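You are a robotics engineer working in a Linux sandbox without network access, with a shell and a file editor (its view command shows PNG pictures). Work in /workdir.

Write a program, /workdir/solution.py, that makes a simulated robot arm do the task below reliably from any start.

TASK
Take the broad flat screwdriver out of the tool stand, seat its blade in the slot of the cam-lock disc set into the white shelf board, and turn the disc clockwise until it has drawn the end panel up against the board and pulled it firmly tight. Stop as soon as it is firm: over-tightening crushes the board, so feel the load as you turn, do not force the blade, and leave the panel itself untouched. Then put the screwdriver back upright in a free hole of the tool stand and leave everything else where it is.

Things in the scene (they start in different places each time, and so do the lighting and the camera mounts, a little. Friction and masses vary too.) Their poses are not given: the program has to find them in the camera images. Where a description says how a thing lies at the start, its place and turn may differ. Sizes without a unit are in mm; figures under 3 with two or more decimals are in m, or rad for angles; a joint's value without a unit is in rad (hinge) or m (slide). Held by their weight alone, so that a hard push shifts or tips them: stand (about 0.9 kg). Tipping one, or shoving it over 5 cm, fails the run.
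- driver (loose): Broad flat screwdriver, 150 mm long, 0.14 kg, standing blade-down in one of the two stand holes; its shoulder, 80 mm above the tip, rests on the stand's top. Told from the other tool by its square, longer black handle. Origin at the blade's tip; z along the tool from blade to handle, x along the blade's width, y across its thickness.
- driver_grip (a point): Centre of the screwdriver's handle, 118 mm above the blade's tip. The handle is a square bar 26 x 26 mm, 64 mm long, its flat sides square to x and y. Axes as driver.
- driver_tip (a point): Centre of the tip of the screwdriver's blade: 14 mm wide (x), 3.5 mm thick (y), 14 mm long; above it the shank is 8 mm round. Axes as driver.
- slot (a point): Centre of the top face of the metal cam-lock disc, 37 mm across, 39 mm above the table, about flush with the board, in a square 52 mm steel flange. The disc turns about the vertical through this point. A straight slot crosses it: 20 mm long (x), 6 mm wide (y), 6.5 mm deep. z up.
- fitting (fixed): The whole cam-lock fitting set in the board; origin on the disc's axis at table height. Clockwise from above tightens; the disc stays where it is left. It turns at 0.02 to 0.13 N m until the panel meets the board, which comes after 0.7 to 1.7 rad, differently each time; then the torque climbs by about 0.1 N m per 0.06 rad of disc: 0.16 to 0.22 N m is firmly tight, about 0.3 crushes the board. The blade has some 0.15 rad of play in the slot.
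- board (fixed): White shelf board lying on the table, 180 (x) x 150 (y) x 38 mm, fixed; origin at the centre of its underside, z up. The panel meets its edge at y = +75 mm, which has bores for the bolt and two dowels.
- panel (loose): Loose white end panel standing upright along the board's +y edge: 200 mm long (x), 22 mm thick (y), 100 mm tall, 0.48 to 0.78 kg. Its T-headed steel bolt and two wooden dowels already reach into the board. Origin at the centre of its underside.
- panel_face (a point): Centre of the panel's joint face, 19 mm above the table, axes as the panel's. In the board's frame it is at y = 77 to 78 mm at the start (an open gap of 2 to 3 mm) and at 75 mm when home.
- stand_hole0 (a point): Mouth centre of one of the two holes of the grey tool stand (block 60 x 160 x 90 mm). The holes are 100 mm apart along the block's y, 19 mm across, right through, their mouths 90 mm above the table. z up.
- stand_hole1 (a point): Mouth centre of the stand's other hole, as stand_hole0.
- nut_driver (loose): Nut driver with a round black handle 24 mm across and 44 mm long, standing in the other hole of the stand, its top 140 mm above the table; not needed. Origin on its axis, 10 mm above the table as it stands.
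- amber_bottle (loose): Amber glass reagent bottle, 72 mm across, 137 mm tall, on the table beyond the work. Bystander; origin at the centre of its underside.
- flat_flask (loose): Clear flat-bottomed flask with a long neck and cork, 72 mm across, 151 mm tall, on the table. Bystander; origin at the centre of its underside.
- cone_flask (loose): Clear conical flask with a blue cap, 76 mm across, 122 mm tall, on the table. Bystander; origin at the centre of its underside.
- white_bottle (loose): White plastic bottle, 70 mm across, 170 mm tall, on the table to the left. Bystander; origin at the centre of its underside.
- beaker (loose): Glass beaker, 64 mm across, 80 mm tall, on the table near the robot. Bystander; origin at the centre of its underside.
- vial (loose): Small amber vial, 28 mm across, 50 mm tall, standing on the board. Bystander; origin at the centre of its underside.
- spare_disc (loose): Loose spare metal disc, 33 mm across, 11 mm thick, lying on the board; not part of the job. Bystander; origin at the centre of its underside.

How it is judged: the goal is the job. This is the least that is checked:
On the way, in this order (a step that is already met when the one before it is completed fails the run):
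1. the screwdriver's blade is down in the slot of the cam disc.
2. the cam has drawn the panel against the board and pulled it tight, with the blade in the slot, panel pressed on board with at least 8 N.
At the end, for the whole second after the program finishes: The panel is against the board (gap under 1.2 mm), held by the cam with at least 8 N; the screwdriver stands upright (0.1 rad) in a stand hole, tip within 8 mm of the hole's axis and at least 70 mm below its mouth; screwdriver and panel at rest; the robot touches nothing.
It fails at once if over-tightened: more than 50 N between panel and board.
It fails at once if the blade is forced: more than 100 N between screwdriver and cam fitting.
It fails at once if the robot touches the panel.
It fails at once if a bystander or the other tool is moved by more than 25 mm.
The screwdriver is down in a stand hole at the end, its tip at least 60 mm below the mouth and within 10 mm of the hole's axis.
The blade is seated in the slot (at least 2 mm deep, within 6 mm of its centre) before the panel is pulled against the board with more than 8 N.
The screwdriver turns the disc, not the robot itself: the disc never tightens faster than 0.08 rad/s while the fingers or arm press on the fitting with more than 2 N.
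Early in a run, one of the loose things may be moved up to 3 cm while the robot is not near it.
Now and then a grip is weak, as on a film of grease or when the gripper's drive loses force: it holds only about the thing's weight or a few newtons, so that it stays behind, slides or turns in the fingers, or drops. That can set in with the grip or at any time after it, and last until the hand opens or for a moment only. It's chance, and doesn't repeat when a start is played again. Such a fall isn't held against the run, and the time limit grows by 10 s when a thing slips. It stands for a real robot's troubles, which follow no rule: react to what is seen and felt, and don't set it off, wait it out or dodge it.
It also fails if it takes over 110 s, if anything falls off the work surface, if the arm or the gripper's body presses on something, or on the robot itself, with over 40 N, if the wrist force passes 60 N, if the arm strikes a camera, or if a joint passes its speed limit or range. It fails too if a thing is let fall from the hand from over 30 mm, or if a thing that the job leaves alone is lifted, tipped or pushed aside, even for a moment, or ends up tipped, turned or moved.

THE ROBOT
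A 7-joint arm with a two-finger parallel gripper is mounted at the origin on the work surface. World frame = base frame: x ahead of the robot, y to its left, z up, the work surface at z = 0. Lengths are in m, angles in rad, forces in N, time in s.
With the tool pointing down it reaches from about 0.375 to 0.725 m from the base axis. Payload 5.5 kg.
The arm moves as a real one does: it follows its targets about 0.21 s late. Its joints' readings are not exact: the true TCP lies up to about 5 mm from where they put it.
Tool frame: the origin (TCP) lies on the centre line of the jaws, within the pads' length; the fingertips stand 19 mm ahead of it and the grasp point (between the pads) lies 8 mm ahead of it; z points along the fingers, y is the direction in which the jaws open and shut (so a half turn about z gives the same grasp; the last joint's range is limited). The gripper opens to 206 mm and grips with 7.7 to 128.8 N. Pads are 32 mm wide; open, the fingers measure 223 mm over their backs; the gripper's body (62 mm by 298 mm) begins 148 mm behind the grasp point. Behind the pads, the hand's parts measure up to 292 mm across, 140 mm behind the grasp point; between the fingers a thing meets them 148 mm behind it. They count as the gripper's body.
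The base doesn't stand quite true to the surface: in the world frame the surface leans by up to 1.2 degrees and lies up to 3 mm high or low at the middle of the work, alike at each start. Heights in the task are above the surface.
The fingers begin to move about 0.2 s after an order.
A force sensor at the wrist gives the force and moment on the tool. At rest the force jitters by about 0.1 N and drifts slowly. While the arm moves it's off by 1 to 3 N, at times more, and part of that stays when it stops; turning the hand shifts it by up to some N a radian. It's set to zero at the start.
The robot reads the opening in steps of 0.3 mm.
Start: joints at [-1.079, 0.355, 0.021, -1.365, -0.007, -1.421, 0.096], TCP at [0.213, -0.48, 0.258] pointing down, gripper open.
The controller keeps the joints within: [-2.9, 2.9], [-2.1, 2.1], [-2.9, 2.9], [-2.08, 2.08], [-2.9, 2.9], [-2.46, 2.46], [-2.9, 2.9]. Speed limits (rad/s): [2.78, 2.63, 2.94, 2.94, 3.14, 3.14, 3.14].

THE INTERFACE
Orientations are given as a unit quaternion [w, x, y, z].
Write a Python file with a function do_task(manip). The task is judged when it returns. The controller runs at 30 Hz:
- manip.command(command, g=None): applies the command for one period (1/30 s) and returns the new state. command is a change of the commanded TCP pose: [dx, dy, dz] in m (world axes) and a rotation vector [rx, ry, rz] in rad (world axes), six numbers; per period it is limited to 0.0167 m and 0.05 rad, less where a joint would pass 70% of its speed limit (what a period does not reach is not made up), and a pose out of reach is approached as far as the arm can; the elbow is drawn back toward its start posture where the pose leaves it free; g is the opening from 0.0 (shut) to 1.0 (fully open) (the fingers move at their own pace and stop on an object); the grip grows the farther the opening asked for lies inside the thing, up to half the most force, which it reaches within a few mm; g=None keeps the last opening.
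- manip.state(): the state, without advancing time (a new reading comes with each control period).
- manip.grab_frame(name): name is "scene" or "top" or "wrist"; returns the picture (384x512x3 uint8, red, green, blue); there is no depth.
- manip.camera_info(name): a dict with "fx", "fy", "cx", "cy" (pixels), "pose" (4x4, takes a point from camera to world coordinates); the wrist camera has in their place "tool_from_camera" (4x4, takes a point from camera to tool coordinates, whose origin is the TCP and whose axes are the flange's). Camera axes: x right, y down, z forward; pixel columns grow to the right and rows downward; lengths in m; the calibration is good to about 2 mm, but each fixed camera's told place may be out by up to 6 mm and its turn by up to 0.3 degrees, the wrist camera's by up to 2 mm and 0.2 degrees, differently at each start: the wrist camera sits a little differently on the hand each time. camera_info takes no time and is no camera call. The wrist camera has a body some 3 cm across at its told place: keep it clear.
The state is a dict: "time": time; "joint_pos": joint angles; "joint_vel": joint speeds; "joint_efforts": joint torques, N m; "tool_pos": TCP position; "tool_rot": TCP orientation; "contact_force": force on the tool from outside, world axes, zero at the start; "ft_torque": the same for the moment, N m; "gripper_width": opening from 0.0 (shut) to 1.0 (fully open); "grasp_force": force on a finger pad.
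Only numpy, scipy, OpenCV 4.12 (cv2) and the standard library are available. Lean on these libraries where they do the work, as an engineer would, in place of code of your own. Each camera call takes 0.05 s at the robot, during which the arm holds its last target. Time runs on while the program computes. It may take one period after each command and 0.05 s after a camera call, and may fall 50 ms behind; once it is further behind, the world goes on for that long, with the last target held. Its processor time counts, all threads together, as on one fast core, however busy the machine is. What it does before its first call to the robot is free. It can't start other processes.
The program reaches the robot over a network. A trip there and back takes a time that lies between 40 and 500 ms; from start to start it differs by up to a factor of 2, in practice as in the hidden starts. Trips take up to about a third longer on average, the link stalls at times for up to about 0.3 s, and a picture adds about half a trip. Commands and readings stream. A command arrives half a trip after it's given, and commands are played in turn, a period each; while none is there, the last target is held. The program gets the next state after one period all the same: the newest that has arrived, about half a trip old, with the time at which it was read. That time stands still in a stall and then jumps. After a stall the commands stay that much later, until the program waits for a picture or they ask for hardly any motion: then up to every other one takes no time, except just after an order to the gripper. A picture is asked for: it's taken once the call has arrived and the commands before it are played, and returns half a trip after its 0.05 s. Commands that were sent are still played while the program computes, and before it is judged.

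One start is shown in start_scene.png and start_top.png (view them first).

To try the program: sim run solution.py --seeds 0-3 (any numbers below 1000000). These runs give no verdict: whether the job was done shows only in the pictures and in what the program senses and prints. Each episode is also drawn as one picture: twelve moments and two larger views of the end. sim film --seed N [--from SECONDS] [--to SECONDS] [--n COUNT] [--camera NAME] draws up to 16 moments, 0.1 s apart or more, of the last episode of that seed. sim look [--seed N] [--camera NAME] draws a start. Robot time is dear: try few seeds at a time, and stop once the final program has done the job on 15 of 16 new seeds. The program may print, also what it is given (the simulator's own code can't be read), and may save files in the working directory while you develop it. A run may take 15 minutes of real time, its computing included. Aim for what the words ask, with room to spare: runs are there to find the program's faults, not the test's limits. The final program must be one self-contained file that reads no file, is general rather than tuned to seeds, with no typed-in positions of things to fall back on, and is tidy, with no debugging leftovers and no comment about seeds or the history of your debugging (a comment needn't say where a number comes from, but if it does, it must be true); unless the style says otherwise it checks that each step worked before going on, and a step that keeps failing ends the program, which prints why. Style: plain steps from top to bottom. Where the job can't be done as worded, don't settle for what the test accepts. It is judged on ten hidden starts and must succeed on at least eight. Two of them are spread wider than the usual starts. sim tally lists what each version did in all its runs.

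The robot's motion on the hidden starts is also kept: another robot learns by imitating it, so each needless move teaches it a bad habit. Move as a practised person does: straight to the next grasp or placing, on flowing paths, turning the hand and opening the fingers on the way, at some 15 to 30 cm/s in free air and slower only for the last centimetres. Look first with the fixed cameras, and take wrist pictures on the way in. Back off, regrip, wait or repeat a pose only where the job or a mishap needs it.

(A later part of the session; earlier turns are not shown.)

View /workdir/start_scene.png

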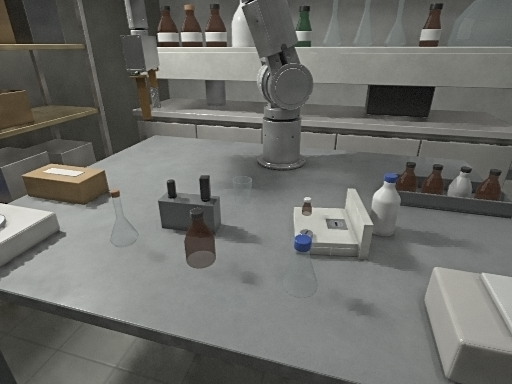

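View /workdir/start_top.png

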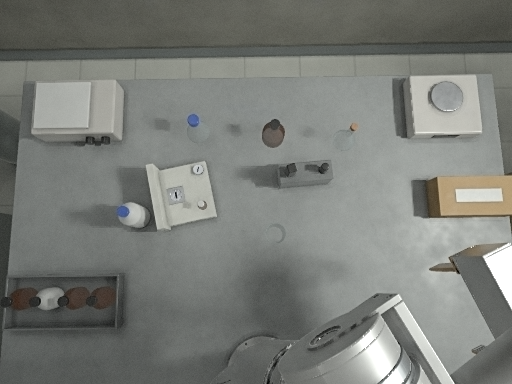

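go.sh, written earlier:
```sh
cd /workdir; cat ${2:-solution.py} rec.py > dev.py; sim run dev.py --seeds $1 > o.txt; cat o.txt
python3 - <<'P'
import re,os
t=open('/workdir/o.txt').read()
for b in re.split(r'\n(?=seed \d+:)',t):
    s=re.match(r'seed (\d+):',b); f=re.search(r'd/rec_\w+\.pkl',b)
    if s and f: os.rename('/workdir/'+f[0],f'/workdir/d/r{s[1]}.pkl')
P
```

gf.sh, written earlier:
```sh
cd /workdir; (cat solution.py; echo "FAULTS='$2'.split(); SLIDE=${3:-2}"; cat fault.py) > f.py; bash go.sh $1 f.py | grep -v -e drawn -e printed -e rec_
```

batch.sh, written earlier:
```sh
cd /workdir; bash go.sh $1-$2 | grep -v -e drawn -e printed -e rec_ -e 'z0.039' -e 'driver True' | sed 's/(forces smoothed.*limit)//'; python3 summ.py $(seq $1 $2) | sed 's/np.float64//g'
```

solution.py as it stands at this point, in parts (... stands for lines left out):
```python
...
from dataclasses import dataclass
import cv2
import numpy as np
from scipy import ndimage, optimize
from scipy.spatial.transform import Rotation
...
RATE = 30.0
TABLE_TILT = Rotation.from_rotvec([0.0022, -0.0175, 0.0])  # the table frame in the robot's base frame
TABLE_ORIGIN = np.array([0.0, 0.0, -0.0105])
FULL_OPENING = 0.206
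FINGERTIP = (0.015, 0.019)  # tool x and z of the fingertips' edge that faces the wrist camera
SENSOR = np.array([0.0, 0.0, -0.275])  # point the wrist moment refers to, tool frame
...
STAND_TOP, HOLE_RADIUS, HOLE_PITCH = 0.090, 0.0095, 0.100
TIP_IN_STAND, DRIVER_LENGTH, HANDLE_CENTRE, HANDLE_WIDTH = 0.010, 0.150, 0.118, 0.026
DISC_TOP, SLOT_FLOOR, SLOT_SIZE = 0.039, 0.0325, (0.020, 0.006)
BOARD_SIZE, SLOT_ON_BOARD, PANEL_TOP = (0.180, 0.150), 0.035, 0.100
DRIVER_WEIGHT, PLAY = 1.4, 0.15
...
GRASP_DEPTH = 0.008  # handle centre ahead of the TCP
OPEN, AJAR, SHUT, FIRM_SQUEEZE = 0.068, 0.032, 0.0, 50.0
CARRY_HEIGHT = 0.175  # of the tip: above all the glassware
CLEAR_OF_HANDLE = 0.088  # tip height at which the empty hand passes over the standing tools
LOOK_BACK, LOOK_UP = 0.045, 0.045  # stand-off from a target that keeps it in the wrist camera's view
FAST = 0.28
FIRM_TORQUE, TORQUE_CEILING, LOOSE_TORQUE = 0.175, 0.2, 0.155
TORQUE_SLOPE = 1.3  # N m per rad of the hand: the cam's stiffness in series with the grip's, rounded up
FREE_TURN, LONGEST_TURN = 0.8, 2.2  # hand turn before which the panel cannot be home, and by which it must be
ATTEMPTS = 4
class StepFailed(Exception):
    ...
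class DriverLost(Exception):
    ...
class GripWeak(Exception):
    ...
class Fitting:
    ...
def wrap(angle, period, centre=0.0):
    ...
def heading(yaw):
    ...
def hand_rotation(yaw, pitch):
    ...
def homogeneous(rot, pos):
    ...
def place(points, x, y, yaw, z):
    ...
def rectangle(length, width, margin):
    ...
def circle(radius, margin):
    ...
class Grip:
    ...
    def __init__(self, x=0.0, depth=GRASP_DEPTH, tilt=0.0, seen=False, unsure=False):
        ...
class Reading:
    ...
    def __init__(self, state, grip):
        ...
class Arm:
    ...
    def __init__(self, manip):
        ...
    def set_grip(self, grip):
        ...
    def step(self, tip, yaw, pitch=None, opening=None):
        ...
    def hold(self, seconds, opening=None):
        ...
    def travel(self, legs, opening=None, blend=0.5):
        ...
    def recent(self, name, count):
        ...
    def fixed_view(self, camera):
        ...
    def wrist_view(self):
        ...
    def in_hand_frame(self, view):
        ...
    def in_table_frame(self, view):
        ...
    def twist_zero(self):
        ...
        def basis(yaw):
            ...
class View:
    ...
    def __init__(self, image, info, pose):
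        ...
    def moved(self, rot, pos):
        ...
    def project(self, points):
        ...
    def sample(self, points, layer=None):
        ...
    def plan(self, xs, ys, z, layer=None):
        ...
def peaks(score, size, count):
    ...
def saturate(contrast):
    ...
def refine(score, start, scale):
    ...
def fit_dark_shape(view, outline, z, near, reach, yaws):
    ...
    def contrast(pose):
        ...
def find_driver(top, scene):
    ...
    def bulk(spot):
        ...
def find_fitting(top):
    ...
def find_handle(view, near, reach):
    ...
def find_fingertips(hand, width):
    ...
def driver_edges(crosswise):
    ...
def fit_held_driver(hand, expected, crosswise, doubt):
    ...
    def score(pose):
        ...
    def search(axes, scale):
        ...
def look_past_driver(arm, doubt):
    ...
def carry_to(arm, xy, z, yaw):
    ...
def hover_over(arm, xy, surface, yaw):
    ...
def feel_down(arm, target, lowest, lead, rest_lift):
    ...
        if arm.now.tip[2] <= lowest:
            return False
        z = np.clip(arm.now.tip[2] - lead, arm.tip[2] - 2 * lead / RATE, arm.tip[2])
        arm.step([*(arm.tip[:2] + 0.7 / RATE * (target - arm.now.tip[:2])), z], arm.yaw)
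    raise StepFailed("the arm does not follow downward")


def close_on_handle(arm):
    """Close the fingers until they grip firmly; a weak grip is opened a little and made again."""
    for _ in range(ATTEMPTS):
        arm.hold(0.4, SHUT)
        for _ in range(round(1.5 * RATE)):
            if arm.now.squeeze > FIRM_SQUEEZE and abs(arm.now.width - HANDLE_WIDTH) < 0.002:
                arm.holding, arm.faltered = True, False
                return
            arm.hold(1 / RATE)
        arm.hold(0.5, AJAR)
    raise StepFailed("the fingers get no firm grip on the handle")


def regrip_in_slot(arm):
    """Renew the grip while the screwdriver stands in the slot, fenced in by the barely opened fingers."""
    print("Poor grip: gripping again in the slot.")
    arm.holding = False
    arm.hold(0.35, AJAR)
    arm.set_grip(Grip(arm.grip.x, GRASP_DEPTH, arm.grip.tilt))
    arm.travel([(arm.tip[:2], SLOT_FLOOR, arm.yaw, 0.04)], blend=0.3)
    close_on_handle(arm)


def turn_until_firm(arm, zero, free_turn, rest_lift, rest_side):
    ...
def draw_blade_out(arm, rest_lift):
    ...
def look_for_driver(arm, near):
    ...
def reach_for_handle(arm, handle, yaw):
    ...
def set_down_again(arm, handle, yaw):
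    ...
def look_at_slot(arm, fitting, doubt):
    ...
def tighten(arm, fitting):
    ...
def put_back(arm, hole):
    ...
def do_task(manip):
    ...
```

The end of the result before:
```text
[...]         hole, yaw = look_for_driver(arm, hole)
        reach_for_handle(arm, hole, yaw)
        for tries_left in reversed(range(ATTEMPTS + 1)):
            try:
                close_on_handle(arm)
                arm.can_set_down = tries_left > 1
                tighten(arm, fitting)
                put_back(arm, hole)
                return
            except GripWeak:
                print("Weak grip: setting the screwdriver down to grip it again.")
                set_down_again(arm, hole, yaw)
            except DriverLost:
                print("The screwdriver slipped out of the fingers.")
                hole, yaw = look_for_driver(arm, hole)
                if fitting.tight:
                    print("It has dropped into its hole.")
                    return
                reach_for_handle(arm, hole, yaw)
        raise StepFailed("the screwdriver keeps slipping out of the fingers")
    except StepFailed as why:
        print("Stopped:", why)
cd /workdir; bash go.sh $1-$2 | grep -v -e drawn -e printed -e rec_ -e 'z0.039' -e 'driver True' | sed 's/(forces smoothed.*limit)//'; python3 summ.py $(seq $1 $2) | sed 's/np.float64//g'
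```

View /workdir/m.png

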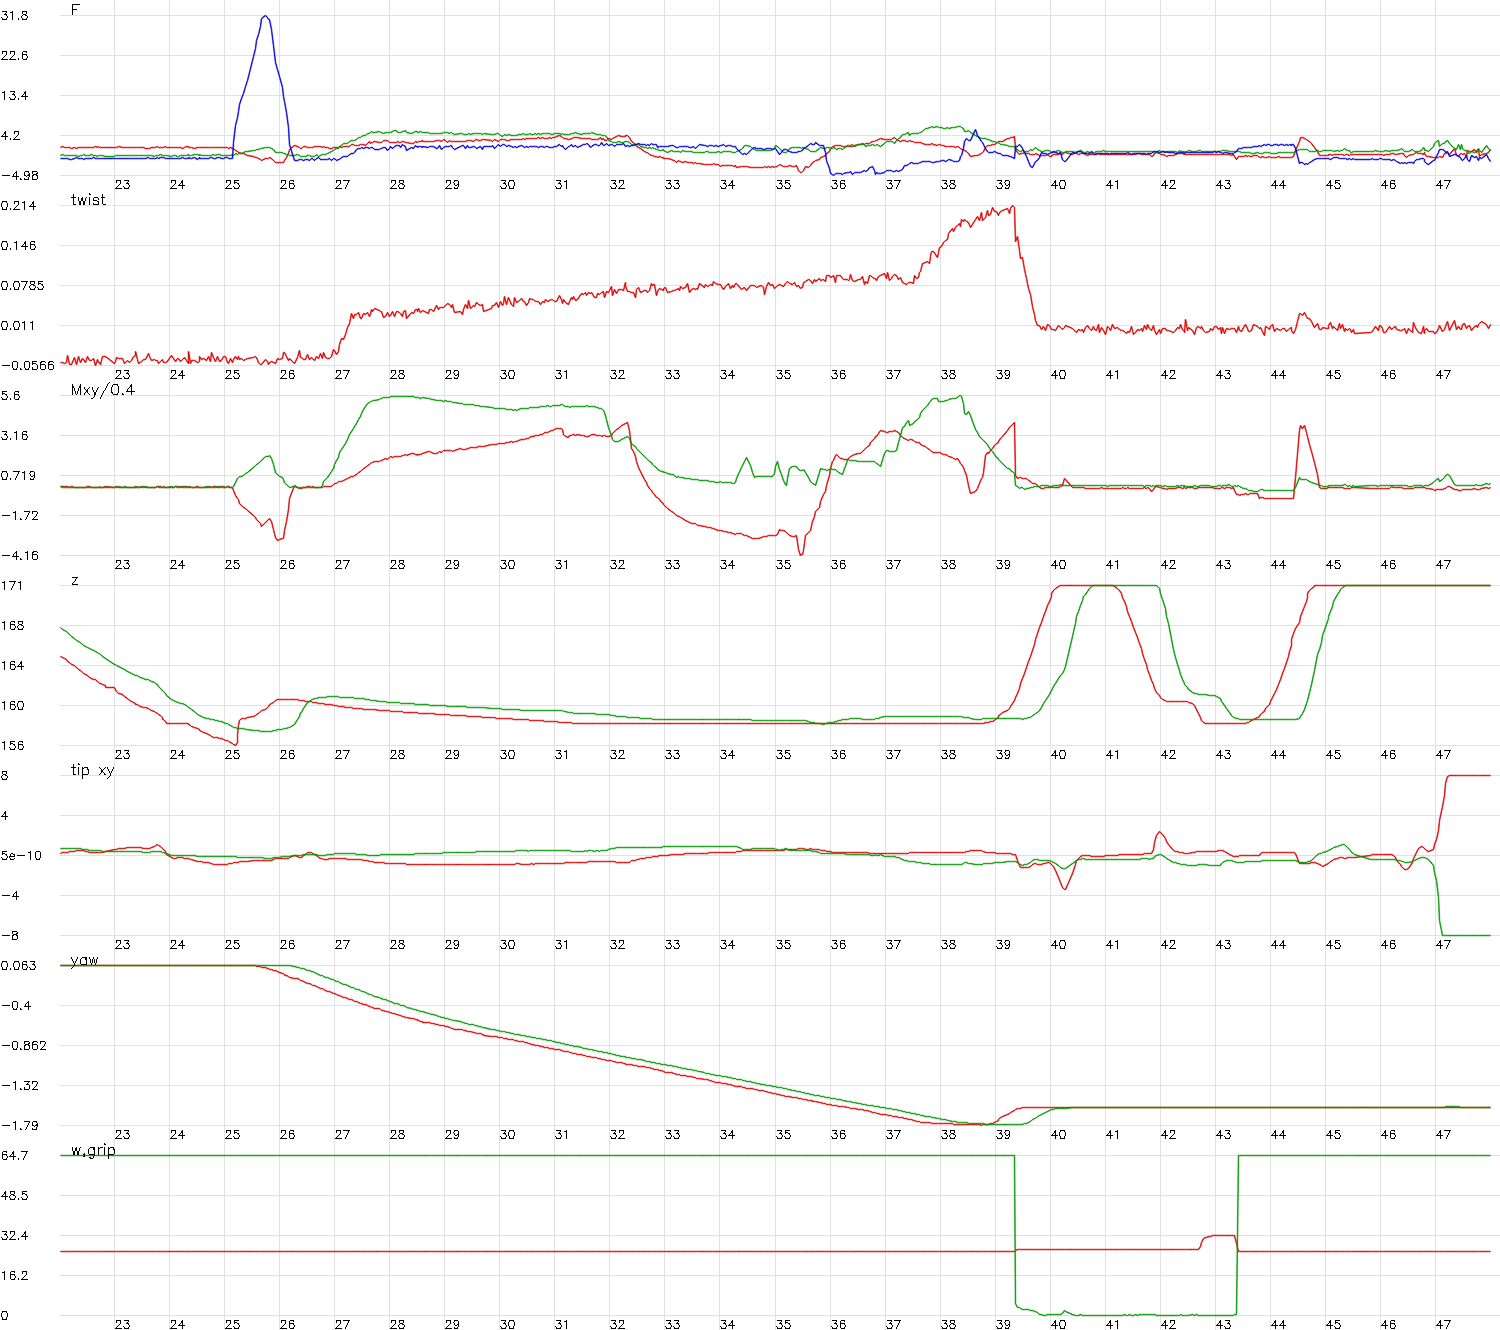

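```bash
cd /workdir && cat pl.py; cat go.sh; cat summ.py; python3 pl.py 22 47 66 200; cp m.png m2.png; python3 pl.py 22 0 22 200; sed -n 322,392p solution.py
```

View /workdir/m2.png

```text
import sys,pickle
from solution import *
from plot import plot
def load(seed):
    s0,log,pics=pickle.load(open(f'd/r{seed}.pkl','rb'))
    r0=Reading(s0,Grip()); R=[Reading(l[2],Grip()) for l in log]
    for r,l in zip(R,log): r.time=l[2]['time']; r.force=l[2]['contact_force']; r.pos=r.tcp; r.grip=r.squeeze
    C=TABLE_TILT.inv().apply(np.array([l[0] for l in log]).reshape(-1,3)).reshape(-1,6)
    cp=r0.tcp+np.cumsum(C[:,:3],0); cy=r0.yaw+np.cumsum(C[:,5])
    return R,cp,cy,pics
def views(p):
    c,im,info,s,_=p; r=Reading(s,Grip())
    if c!='wrist': return View(im,info,np.linalg.inv(homogeneous(TABLE_TILT,TABLE_ORIGIN))@info['pose'])
    m=np.array(info['tool_from_camera']); return View(im,info,homogeneous(r.rot,r.tcp)@m),View(im,info,m)
if __name__=='__main__':
    R,cp,cy,pics=load(sys.argv[1]); g=lambda k:np.array([getattr(r,k) for r in R]); t=g('time')
    k=(t>float(sys.argv[2]))&(t<float(sys.argv[3]))
    tip=g('tip'); z=np.c_[cp[:,2],g('pos')[:,2]][k]*1e3
    near=lambda a:(a[k]-np.median(a[k],0)).clip(-.008,.008)*1e3
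    plot(t[k],[('F',g('force')[k]),('twist',g('twist')[k]),('Mxy/0.4',g('side_force')[k]),('z',z.clip(0,z.min()+float(sys.argv[4]) if len(sys.argv)>4 else 999)),('tip xy',near(tip[:,:2])),('yaw',np.c_[cy,np.unwrap(g('yaw'))][k]),('w,grip',np.c_[g('width')*1e3,g('grip')][k])])
cd /workdir; cat ${2:-solution.py} rec.py > dev.py; sim run dev.py --seeds $1 > o.txt; cat o.txt
python3 - <<'P'
import re,os
t=open('/workdir/o.txt').read()
for b in re.split(r'\n(?=seed \d+:)',t):
    s=re.match(r'seed (\d+):',b); f=re.search(r'd/rec_\w+\.pkl',b)
    if s and f: os.rename('/workdir/'+f[0],f'/workdir/d/r{s[1]}.pkl')
P
from pl import *
import sys
for s in sys.argv[1:]:
    R,cp,cy,pics=load(s); g=lambda k:np.array([getattr(r,k) for r in R]); t=g('time'); sq=g('squeeze'); w=g('width')
    held=np.where((w<.03))[0]; a,b=held[0]+3,held[-1]-3
    weak=t[a:b][sq[a:b]<50]
    print(s,'held %.1f-%.1f'%(t[a],t[b]),'weak',(weak.min(),weak.max(),sq[a:b].min().round(1)) if len(weak) else None,'maxside %.1f'%np.abs(g('side_force')).max(), 'side in stand %.1f'%np.abs(g('side_force'))[-200:].max())
    xs, ys = np.arange(0.25, 0.85, 0.003), np.arange(-0.45, 0.6, 0.003)
    spots = cv2.morphologyEx(top.plan(xs, ys, DISC_TOP), cv2.MORPH_BLACKHAT, np.ones((5, 5), np.uint8))
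    spots *= np.hypot(xs[:, None], ys) < 0.82
    yaws = np.arange(-np.pi, np.pi, 0.08)[:, None, None]
    rims = [rectangle(*BOARD_SIZE, margin)[[0, 2, 3]] - [0, SLOT_ON_BOARD] for margin in (-0.01, 0.018)]
    best = (-np.inf,)
    for i, j in peaks(spots, 7, 25):
        inside, outside = (top.sample(place(rim, xs[i], ys[j], yaws, DISC_TOP)) for rim in rims)
        edges = np.clip(inside - outside, -0.3, 0.3).mean(axis=2).min(axis=1)
        best = max(best, (edges.max() * spots[i, j], xs[i], ys[j], yaws.flat[edges.argmax()]))
    if best[0] < 0.03:
        raise StepFailed("the board cannot be seen in the top camera")
    slot, slot_yaw, _ = fit_dark_shape(top, lambda margin: rectangle(*SLOT_SIZE, 2 * margin), DISC_TOP, best[1:3],
                                       0.004, np.arange(-np.pi / 2, np.pi / 2, 0.2))
    return Fitting(slot, slot_yaw, towards_panel=heading(best[3] + np.pi / 2))


def find_handle(view, near, reach):
    """Place and yaw of the square top of the screwdriver standing in the stand, or None."""
    handle, yaw, contrast = fit_dark_shape(view, lambda margin: rectangle(HANDLE_WIDTH, HANDLE_WIDTH, margin),
                                           TIP_IN_STAND + DRIVER_LENGTH, near, reach, np.arange(-0.78, 0.78, 0.12))
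    return (handle, wrap(yaw, np.pi / 2)) if contrast > 0.1 else None


def find_fingertips(hand, width):
    """Tool x at which the brown fingertips appear to end; it shows how far off the camera is mounted."""
    colour = np.log(hand.image + np.float32(8))
    xs, ys = FINGERTIP[0] + np.linspace(-0.004, 0.004, 41), width / 2 + np.linspace(0.001, 0.009, 12)
    brown = sum(hand.plan(xs, side * ys, FINGERTIP[1], colour[..., 0] - colour[..., 2]).max(axis=1) for side in (1, -1))
    return xs[5 + np.argmax(brown[:-10] - brown[10:])]


def driver_edges(crosswise):
    """Points just outside and just inside the edges of the held screwdriver that the wrist camera sees.

    x is toward the camera, y along the closing direction, z from the tip to the handle's end.
    """
    bx, by = (1.75, 7) if crosswise else (7, 1.75)
    # Each edge: its two ends in mm and its outward direction
    edges = [([-12.7, -8, 149.5], [-12.7, 8, 149.5], [-1, 0, 0]), ([12.7, -8, 149.5], [12.7, 8, 149.5], [1, 0, 0]),
             ([bx, -0.6 * by, 0], [bx, 0.6 * by, 0], [1, 0, 0]), ([bx, -0.6 * by, 14], [bx, 0.6 * by, 14], [1, 0, 0])]
    for s in (1, -1):
        edges += [([-8, 12.7 * s, 149], [8, 12.7 * s, 149], [0, s, 0]),
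                  ([11, 13 * s, 88], [11, 13 * s, 104], [0, s, 0]),
                  ([12.1, 7 * s, 87], [12.1, 10 * s, 87], [1, 0, 0]),
                  ([2, 3.5 * s, 14], [2, 3.5 * s, 20], [0, s, 0]),
                  ([bx, by * s, 2], [bx, by * s, 14], [0, s, 0])]
    starts, ends, normals = np.moveaxis(np.array(edges) / 1000, 1, 0)
    points = np.linspace(starts, ends, 5, axis=1)
    return np.array([points + 0.9 * normals[:, None], points - 0.9 * normals[:, None]])


def fit_held_driver(hand, expected, crosswise, doubt):
    """Score and pose (x, y, depth, tilt) of the screwdriver in a wrist picture.

    Depth and tilt are hard to see from behind, so the grip stays as expected unless a slip fits clearly better
    (or a little better, when there is reason to doubt it).
    """
    edges = driver_edges(crosswise)
    matt = cv2.morphologyEx(hand.light, cv2.MORPH_OPEN, np.ones((3, 1), np.uint8))  # without glints on the edges
    along, steel = HANDLE_CENTRE - edges[..., 2], edges[0, :, 0, 2] < 0.08

    def score(pose):
        x, y, depth, tilt = np.moveaxis(pose[..., None, None, None, :], -1, 0)
        c, s = np.cos(tilt), np.sin(tilt)
        light = hand.sample(np.stack([x + c * edges[..., 0] + s * along, y + edges[..., 1],
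                                      depth + c * along - s * edges[..., 0]], -1), matt)
        contrast = (light[..., 0, :, :] - light[..., 1, :, :]).mean(-1)
        # The handle is reliably dark; the steel may be dark or bright, and counts for less.
        return np.where(steel, 0.6 * saturate(np.abs(contrast)), saturate(contrast)).mean(-1)
```

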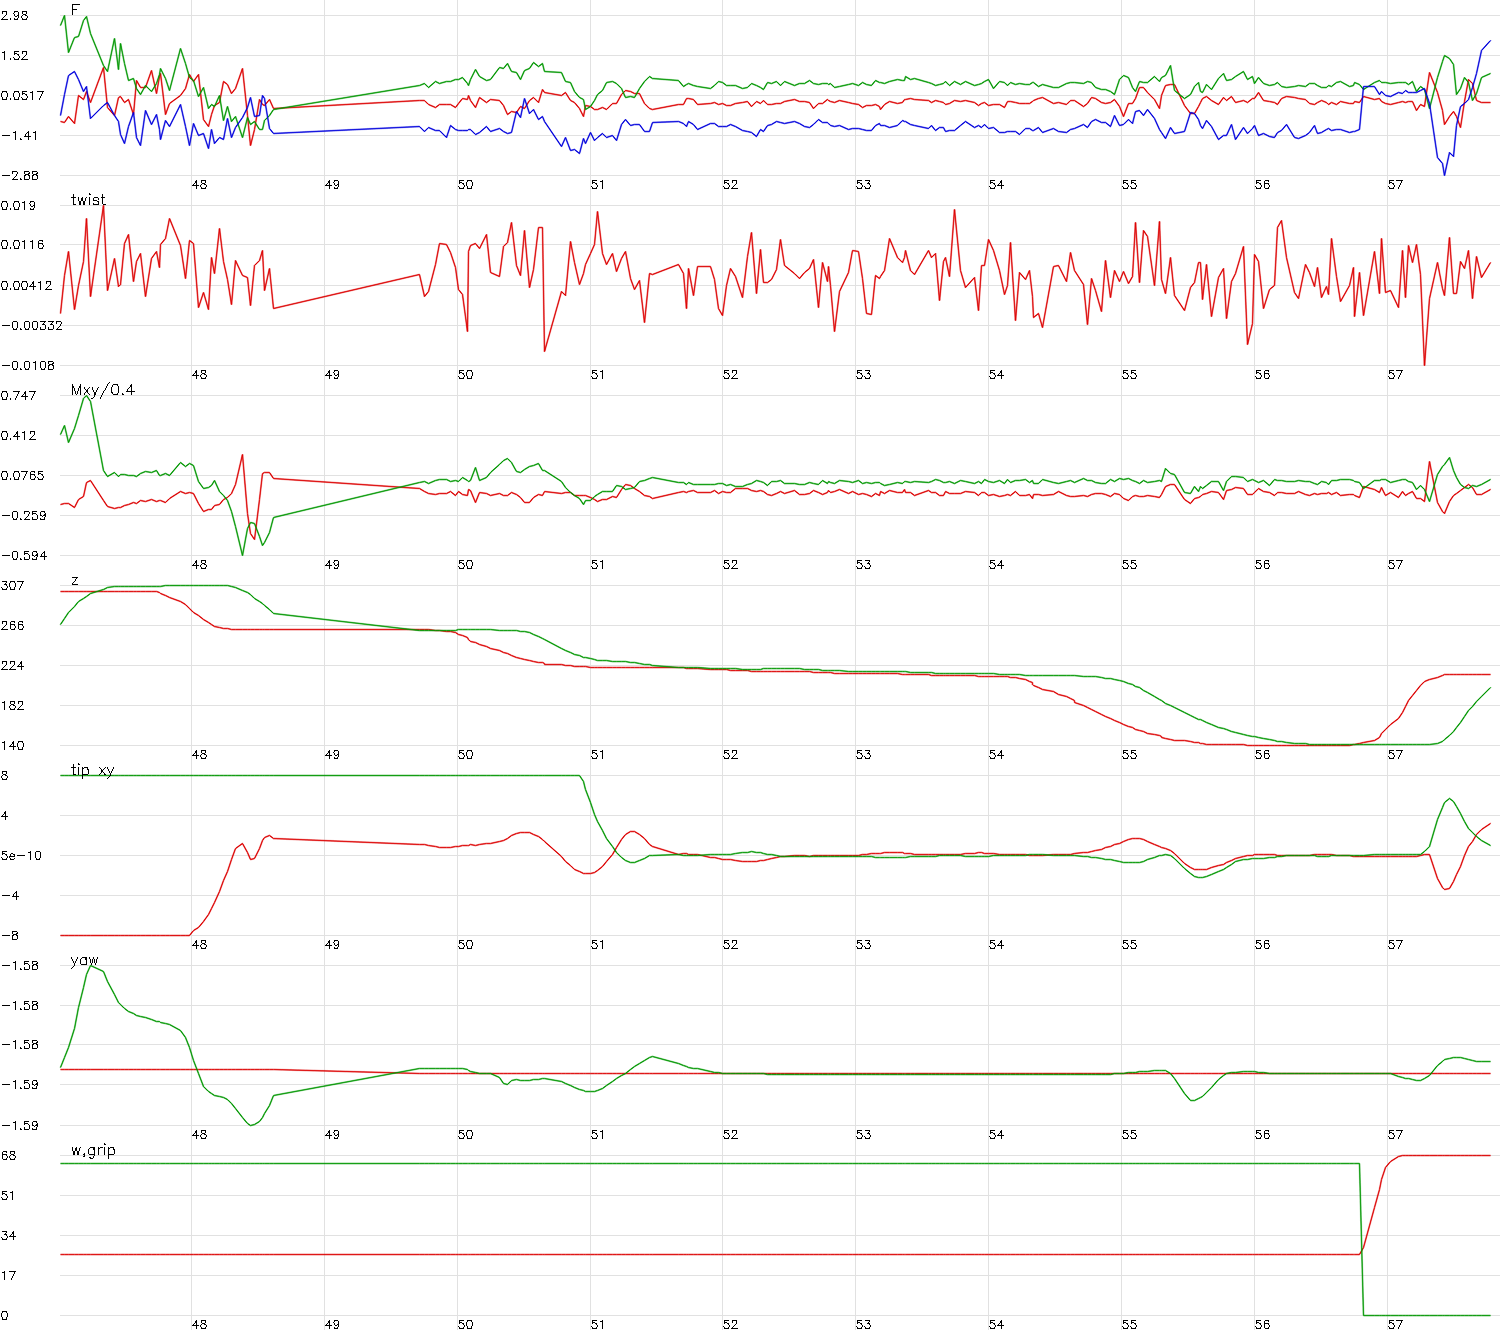

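View /workdir/m.png

```bash
cd /workdir && cat o.txt | tail -20; cat gf.sh; ls
```

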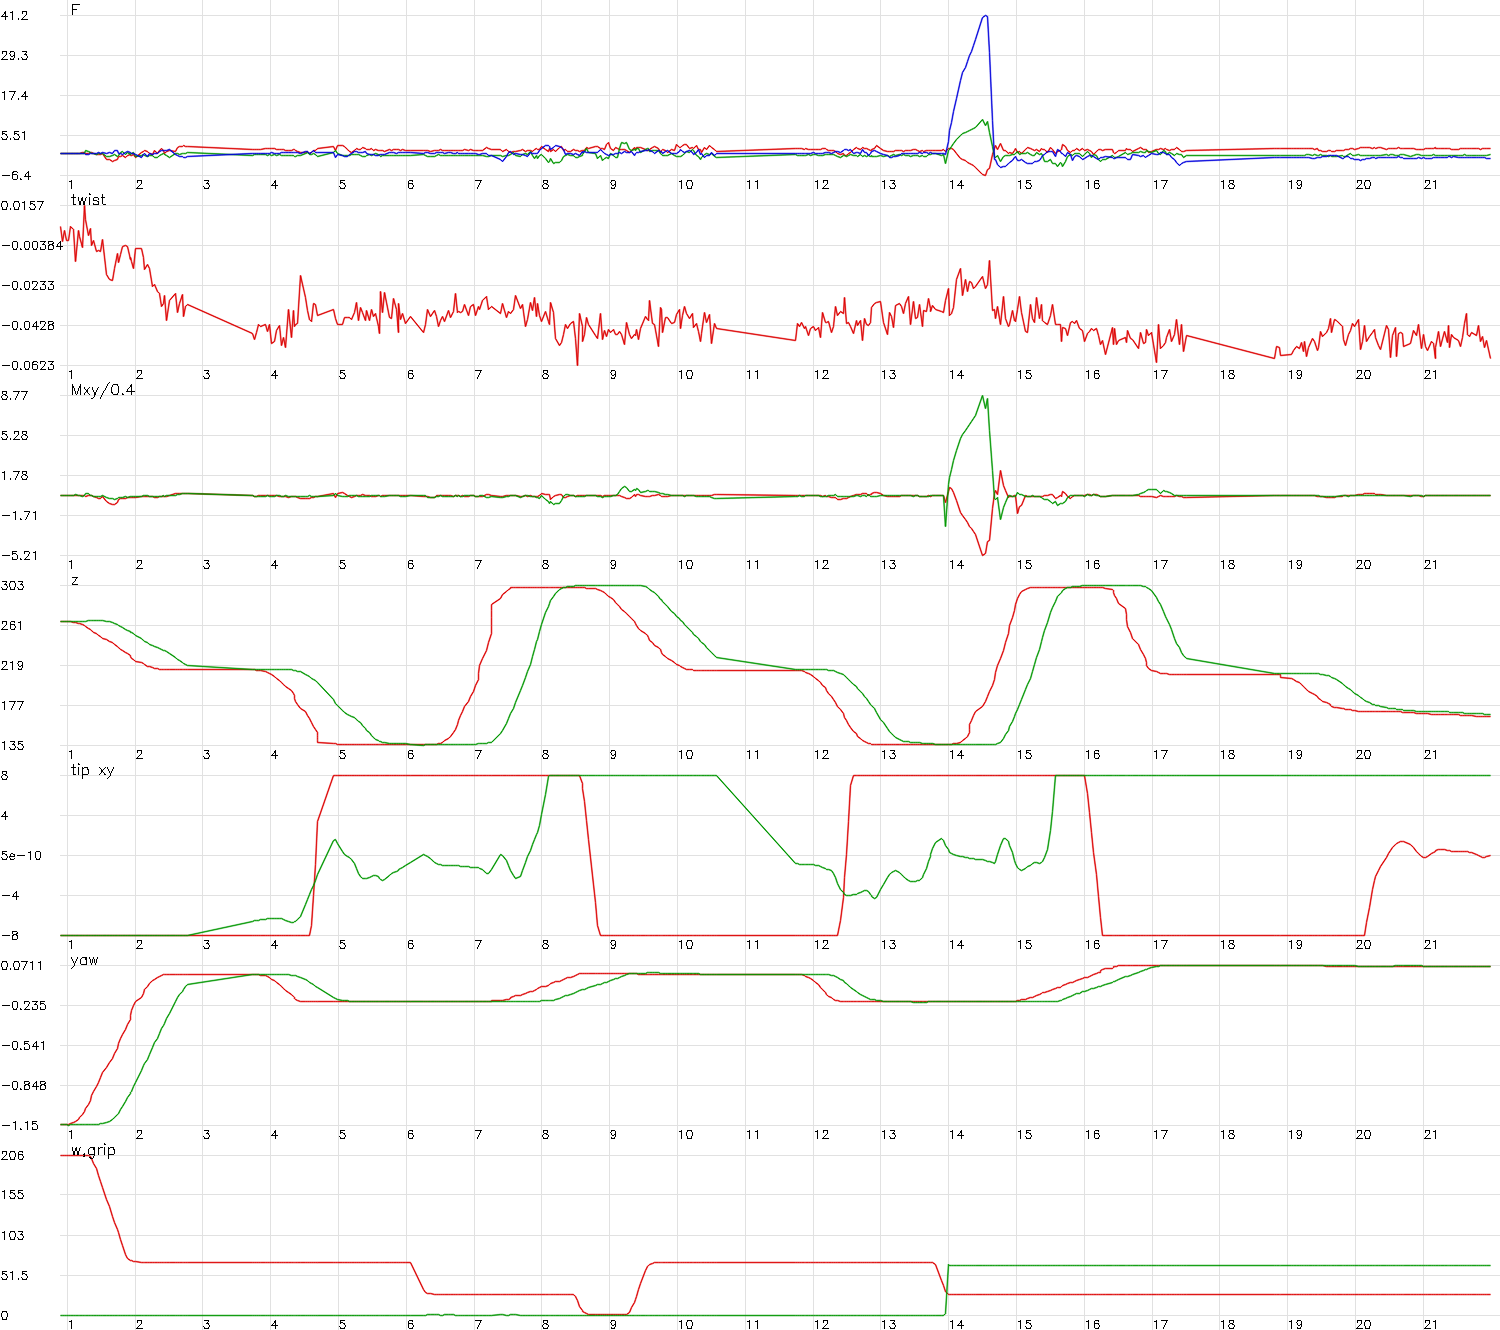

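```text
      . fit_dark_shape z0.160 [ 0.4947 -0.3372] yaw -0.21 c 0.40 off 0.6
      . fit_held_driver False 1.00 [-1.6 -0.4  8.   0. ]
      . fit_held_driver True 0.90 [-1.7 -0.4  8.   0. ]
      . fit_dark_shape z0.037 [0.4592 0.0682] yaw 0.06 c 1.36 off 3.4
      . feel_down t=24.0 False [0.4593 0.0682 0.0349]
      . feel_down t=25.2 True [0.4585 0.0679 0.0319]
      . turn_until_firm t=38.8 True yaw -1.79 j7 1.97
      ! fault stay 38.75
    Poor grip: gripping again in the slot.
    Tightened to 0.21 N m.
      . fit_held_driver False 0.93 [-1.   0.1  8.   0. ]
      . fit_held_driver True 0.80 [-0.9  0.1  8.   0. ]
      . fit_dark_shape z0.090 [ 0.4948 -0.3364] yaw -0.11 c 0.49 off 0.8
      . feel_down t=54.0 False [ 0.495  -0.3366  0.089 ]
      . feel_down t=56.3 False [ 0.4947 -0.3365  0.0164]
      . fit_dark_shape z0.160 [ 0.4945 -0.337 ] yaw -0.01 c 0.38 off 0.6
    The screwdriver is back in the stand.
    d/rec_f5cbae.pkl
seed 22 drawn, picture: /workdir/pics/film_82_22.png
1 run
cd /workdir; (cat solution.py; echo "FAULTS='$2'.split(); SLIDE=${3:-2}"; cat fault.py) > f.py; bash go.sh $1 f.py | grep -v -e drawn -e printed -e rec_
batch.sh
coarse.py
d
dev.py
f.py
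fault.py
gf.sh
go.sh
lib0.py
m.png
m2.png
m3.png
o.txt
p0.py
p1.py
p2.py
p3.py
p4.py
pics
pl.py
plot.py
rec.py
solution.py
start_scene.png
start_top.png
summ.py
t10.py
t11.py
t12.py
t13.py
t14.py
t2.py
t3.py
t4.py
t5.py
t6.py
t7.py
t8.py
t9.py
t_coarse.py
v1.py
vis0.py
```

```bash
cd /workdir && python3 pl.py 22 12.4 15 12; cat > t15.py <<'E'
from pl import *
import glob
for f in sorted(glob.glob('d/r[0-9]*.pkl'),key=lambda s:int(s[3:-4])):
    s=f[3:-4]
    try: R,cp,cy,pics=load(s)
    except Exception as e: continue
    g=lambda k:np.array([getattr(r,k) for r in R]); t=g('time'); F=np.linalg.norm(g('force'),axis=1); sq=g('squeeze')
    if not (sq>50).any(): continue
    i=np.argmax(sq>50); z=g('pos')[:,2]
    print(s,'grasp peak %.1f'%F[i:i+35].max(),'all %.1f at %.1f'%(F.max(),t[F.argmax()]),'z-cmd at close %.1f'%((z[i-3]-cp[i-3,2])*1e3),'r %.2f'%np.hypot(*R[i].tcp[:2]), np.round((z[i-18:i+12:3]-cp[i-3,2])*1e3,1))
E
python3 t15.py
```

View /workdir/m.png

```text
5 grasp peak 12.8 all 21.8 at 18.0 z-cmd at close -3.1 r 0.64 [ 2.1 -1.1 -1.8 -2.3 -2.6 -3.1 -3.5 -3.5 -3.5 -3.5]
6 grasp peak 5.8 all 21.6 at 19.1 z-cmd at close -4.2 r 0.62 [ 1.2 -0.6 -2.1 -3.1 -4.  -4.2 -3.7 -3.4 -3.4 -3.3]
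7 grasp peak 4.0 all 23.3 at 19.6 z-cmd at close -12.5 r 0.59 [ -6.6  -9.  -10.5 -11.  -11.7 -12.5 -12.7 -12.4 -12.  -11.6]
8 grasp peak 14.8 all 26.8 at 19.5 z-cmd at close -8.3 r 0.55 [-1.8 -5.1 -7.  -7.4 -7.9 -8.3 -8.7 -8.7 -8.7 -8.5]
9 grasp peak 5.0 all 22.4 at 17.3 z-cmd at close -3.4 r 0.57 [-1.4 -2.5 -3.4 -4.1 -3.9 -3.4 -3.3 -3.3 -3.3 -3.1]
10 grasp peak 4.8 all 29.3 at 19.7 z-cmd at close -34.8 r 0.60 [-32.5 -33.3 -34.6 -35.4 -35.3 -34.8 -34.6 -34.6 -34.6 -34.2]
11 grasp peak 11.0 all 38.8 at 26.7 z-cmd at close 0.5 r 0.66 [2.1 1.4 1.1 0.8 0.6 0.5 0.4 0.4 0.4 0.4]
12 grasp peak 3.6 all 36.1 at 23.9 z-cmd at close 0.3 r 0.64 [ 2.5  1.4  0.1 -0.5 -0.4  0.3  0.4  0.4  0.4  0.4]
13 grasp peak 4.2 all 30.1 at 35.3 z-cmd at close -9.1 r 0.47 [-6.  -6.9 -7.3 -8.1 -8.6 -9.1 -9.3 -9.  -8.5 -7.8]
14 grasp peak 3.6 all 25.0 at 28.7 z-cmd at close -6.2 r 0.54 [-2.1 -4.4 -4.9 -5.8 -6.4 -6.2 -5.7 -5.6 -5.6 -5.2]
15 grasp peak 4.3 all 28.3 at 17.2 z-cmd at close -1.8 r 0.62 [ 2.2 -0.6 -1.8 -1.8 -1.8 -1.8 -1.7 -1.7 -1.7 -1.7]
16 grasp peak 10.7 all 24.3 at 16.8 z-cmd at close -1.8 r 0.62 [ 0.5 -0.3 -0.8 -1.2 -1.5 -1.8 -2.2 -2.2 -2.2 -2. ]
17 grasp peak 5.4 all 33.5 at 26.7 z-cmd at close -0.6 r 0.58 [ 1.8  0.6 -1.6 -1.9 -1.  -0.6  0.2  0.3  0.3  0.3]
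18 grasp peak 8.8 all 26.2 at 19.1 z-cmd at close -0.1 r 0.56 [ 3.9  2.6  1.7  0.8  0.4 -0.1 -0.4 -0.4 -0.4 -0.3]
19 grasp peak 3.2 all 40.0 at 41.5 z-cmd at close -0.4 r 0.57 [ 2.4  1.9  0.9  0.5 -0.2 -0.4 -0.7 -0.6  0.2  0.3]
20 grasp peak 17.5 all 25.7 at 21.2 z-cmd at close 0.4 r 0.59 [2.4 2.4 2.4 0.9 0.7 0.4 0.3 0.3 0.3 0.2]
21 grasp peak 3.9 all 16.3 at 19.9 z-cmd at close -0.6 r 0.49 [ 2.4  1.5  0.8  0.3 -0.5 -0.6 -0.   0.2  0.3  0.3]
22 grasp peak 42.5 all 42.5 at 14.5 z-cmd at close -0.0 r 0.60 [ 2.5  1.9  1.4  0.9  0.7 -0.  -0.1 -0.2 -0.3 -0.3]
200 grasp peak 3.4 all 28.6 at 18.1 z-cmd at close -0.5 r 0.52 [ 2.2  1.   0.4 -0.3 -0.7 -0.5 -0.2  0.2  0.2  0.2]
201 grasp peak 3.9 all 43.7 at 18.3 z-cmd at close -0.5 r 0.61 [ 2.5  1.2  0.2 -0.6 -0.9 -0.5  0.2  0.3  0.2  0.2]
202 grasp peak 3.5 all 28.3 at 16.5 z-cmd at close -0.4 r 0.48 [ 2.4  1.6  1.   0.6 -0.  -0.4 -0.6 -0.4 -0.1  0.3]
203 grasp peak 4.2 all 14.8 at 18.3 z-cmd at close -0.1 r 0.66 [ 2.7  1.5  0.5 -0.3 -0.6 -0.1  0.3  0.3  0.2  0.3]
204 grasp peak 2.8 all 30.1 at 16.4 z-cmd at close -0.6 r 0.52 [ 3.9  2.5  1.2  0.3 -0.2 -0.6 -0.1  0.2  0.2  0.2]
205 grasp peak 10.4 all 25.6 at 27.7 z-cmd at close 0.1 r 0.64 [ 2.4  1.7  1.3  0.8  0.4  0.1 -0.2 -0.1 -0.2 -0.2]
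206 grasp peak 4.1 all 29.3 at 19.0 z-cmd at close -0.7 r 0.65 [ 3.2  2.   0.8  0.1 -0.5 -0.7 -0.3  0.2  0.2  0.3]
207 grasp peak 6.4 all 20.8 at 18.3 z-cmd at close -0.2 r 0.63 [ 2.8  1.9  1.4  0.8  0.3 -0.2 -0.5 -0.5 -0.3 -0.1]
```

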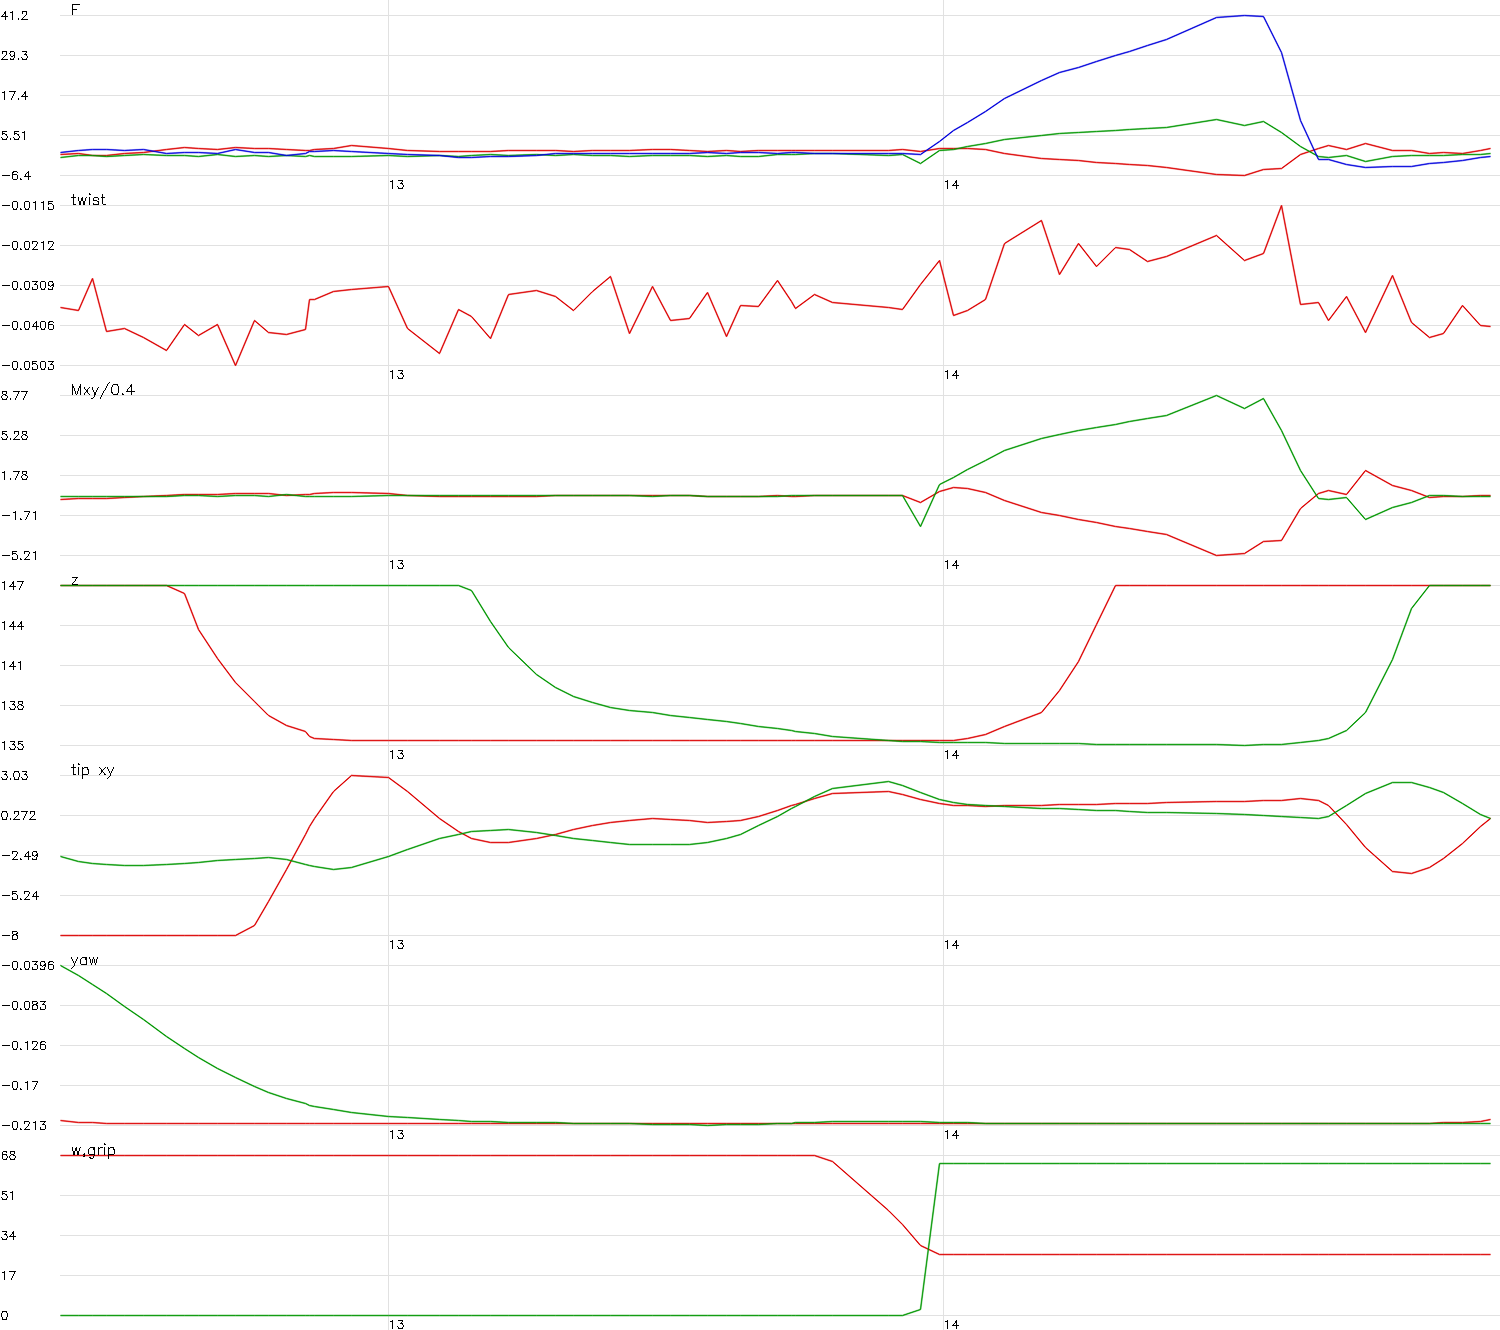

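```bash
cd /workdir && python3 - <<'E'
s=open('solution.py').read()
old=s[s.index('def close_on_handle(arm):'):s.index('def regrip_in_slot')]
new='''def close_on_handle(arm, rise=0.0):
    """Close the fingers until they grip firmly; a weak grip is opened a little and made again.

    Rising a little as the fingers meet keeps the arm, which is still settling, from pressing the screwdriver down.
    """
    here, height = arm.tip[:2], arm.tip[2]
    for _ in range(ATTEMPTS):
        arm.hold(0.17, SHUT)
        arm.travel([(here, height + rise, arm.yaw, 0.015)], blend=0.2)
        for _ in range(round(1.5 * RATE)):
            if arm.now.squeeze > FIRM_SQUEEZE and abs(arm.now.width - HANDLE_WIDTH) < 0.002:
                arm.holding, arm.faltered = True, False
                return
            arm.hold(1 / RATE)
        arm.travel([(here, height, arm.yaw, 0.015)], AJAR)
    raise StepFailed("the fingers get no firm grip on the handle")


'''
s=s.replace(old,new).replace('''                close_on_handle(arm)
                arm.can_set''','''                close_on_handle(arm, rise=0.003)
                arm.can_set''')
open('solution.py','w').write(s)
E
awk 'length>120' solution.py; grep -n close_on fault.py rec.py; bash batch.sh 300 303; python3 t15.py | tail -4
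```

```text
seed 300: ran (45.73 s, 0.39 s of it while the program computed)
  peaks : {'wrist_N': 24.11, 'joint_speed': 0.33}
      . fit_dark_shape z0.160 [ 0.5447 -0.3126] yaw -0.60 c 0.40 off 10.2
      . fit_held_driver False 1.08 [-0.5  0.4  8.   0. ]
      . fit_dark_shape z0.037 [0.5079 0.1429] yaw -0.19 c 0.77 off 3.3
      . feel_down t=16.0 False [0.5074 0.1428 0.0349]
      . feel_down t=16.9 True [0.5073 0.1427 0.0327]
      . turn_until_firm t=29.6 True yaw -1.95 j7 2.27
    Tightened to 0.24 N m.
      . fit_held_driver False 1.01 [-0.5  0.1  8.2  0. ]
      . fit_dark_shape z0.090 [ 0.5455 -0.3106] yaw 0.01 c 0.17 off 2.1
      . feel_down t=39.7 False [ 0.5457 -0.3108  0.0889]
      . feel_down t=41.9 False [ 0.5456 -0.3108  0.0164]
      . fit_dark_shape z0.160 [ 0.5451 -0.3115] yaw -0.18 c 0.30 off 1.0
    The screwdriver is back in the stand.
seed 301: ran (45.99 s, 0.36 s of it while the program computed)
  peaks : {'wrist_N': 40.97, 'joint_speed': 0.2}
      . fit_dark_shape z0.160 [ 0.4729 -0.1355] yaw 0.15 c 0.21 off 6.3
      . fit_held_driver False 0.77 [ 0.3 -1.3  8.   0. ]
      . fit_dark_shape z0.037 [0.5068 0.1382] yaw 0.23 c 0.24 off 4.9
      . feel_down t=16.1 False [0.5075 0.1386 0.0348]
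      . feel_down t=16.7 True [0.5063 0.138  0.0328]
      . turn_until_firm t=29.9 True yaw -1.38 j7 1.69
    Tightened to 0.19 N m.
      . fit_held_driver False 0.48 [0.3 0.1 8.3 0. ]
      . fit_dark_shape z0.090 [ 0.4746 -0.1359] yaw -0.01 c 0.13 off 1.7
      . feel_down t=39.6 False [ 0.4747 -0.1366  0.0889]
      . feel_down t=41.8 False [ 0.4745 -0.1367  0.017 ]
      . fit_dark_shape z0.160 [ 0.4745 -0.1369] yaw 0.40 c 0.13 off 1.0
    The screwdriver is back in the stand.
seed 302: ran (43.28 s, 0.34 s of it while the program computed)
  peaks : {'wrist_N': 20.33, 'joint_speed': 0.29}
      . fit_dark_shape z0.160 [ 0.5848 -0.2189] yaw -0.65 c 0.42 off 5.0
      . fit_held_driver False 1.05 [ 1.6 -0.6  8.   0. ]
      . fit_dark_shape z0.037 [0.6565 0.125 ] yaw -0.03 c 0.58 off 5.7
      . feel_down t=15.7 False [0.656 0.125 0.035]
      . feel_down t=16.2 True [0.6561 0.1249 0.0328]
      . turn_until_firm t=27.5 True yaw -1.44 j7 1.72
    Tightened to 0.21 N m.
      . fit_held_driver False 0.99 [1.6 0.1 8.3 0. ]
      . fit_dark_shape z0.090 [ 0.5868 -0.2186] yaw 0.07 c 0.32 off 2.0
      . feel_down t=37.3 False [ 0.5869 -0.2185  0.0889]
      . feel_down t=39.4 False [ 0.5868 -0.2186  0.0169]
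      . fit_dark_shape z0.160 [ 0.587  -0.2194] yaw 0.34 c 0.48 off 0.8
    The screwdriver is back in the stand.
seed 303: ran (43.48 s, 0.35 s of it while the program computed)
  peaks : {'wrist_N': 24.41, 'joint_speed': 0.22}
      . fit_dark_shape z0.160 [ 0.5232 -0.3105] yaw -0.29 c 0.48 off 8.2
      . fit_held_driver False 1.08 [0.1 0.3 8.  0. ]
      . fit_dark_shape z0.037 [0.4845 0.2511] yaw -0.20 c 1.31 off 6.0
      . feel_down t=16.6 False [0.4843 0.251  0.0349]
      . feel_down t=17.6 True [0.4837 0.2505 0.0324]
      . turn_until_firm t=26.6 True yaw -1.46 j7 1.99
    Tightened to 0.18 N m.
      . fit_held_driver False 1.01 [ 0.1 -0.   7.9  0. ]
      . fit_dark_shape z0.090 [ 0.5241 -0.309 ] yaw -0.01 c 0.48 off 1.7
      . feel_down t=37.3 False [ 0.5242 -0.3091  0.089 ]
      . feel_down t=39.6 False [ 0.5241 -0.3092  0.0169]
      . fit_dark_shape z0.160 [ 0.5237 -0.3098] yaw 0.29 c 0.46 off 0.9
    The screwdriver is back in the stand.
4 run
300 held 6.2-42.3 weak None maxside 10.1 side in stand 2.6
301 held 7.0-42.3 weak None maxside 8.8 side in stand 0.3
302 held 6.9-39.8 weak None maxside 6.5 side in stand 2.7
303 held 6.3-40.1 weak None maxside 4.8 side in stand 0.8
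300 grasp peak 4.0 all 24.7 at 17.3 z-cmd at close -2.5 r 0.63 [-0.4 -1.1 -1.5 -2.  -2.3 -2.5 -2.5 -2.5 -2.5 -1.8]
301 grasp peak 5.5 all 41.4 at 30.7 z-cmd at close -3.1 r 0.49 [ 0.5 -1.1 -2.  -2.6 -3.3 -3.1 -2.4 -1.9 -0.4  0.1]
302 grasp peak 3.3 all 20.5 at 24.4 z-cmd at close -2.5 r 0.62 [-0.5 -1.  -1.6 -2.  -2.3 -2.5 -2.5 -2.5 -2.5 -2.1]
303 grasp peak 4.6 all 25.6 at 18.0 z-cmd at close -2.8 r 0.61 [ 0.3 -0.8 -1.6 -1.9 -2.6 -2.8 -3.2 -3.2 -1.6 -0.4]
```

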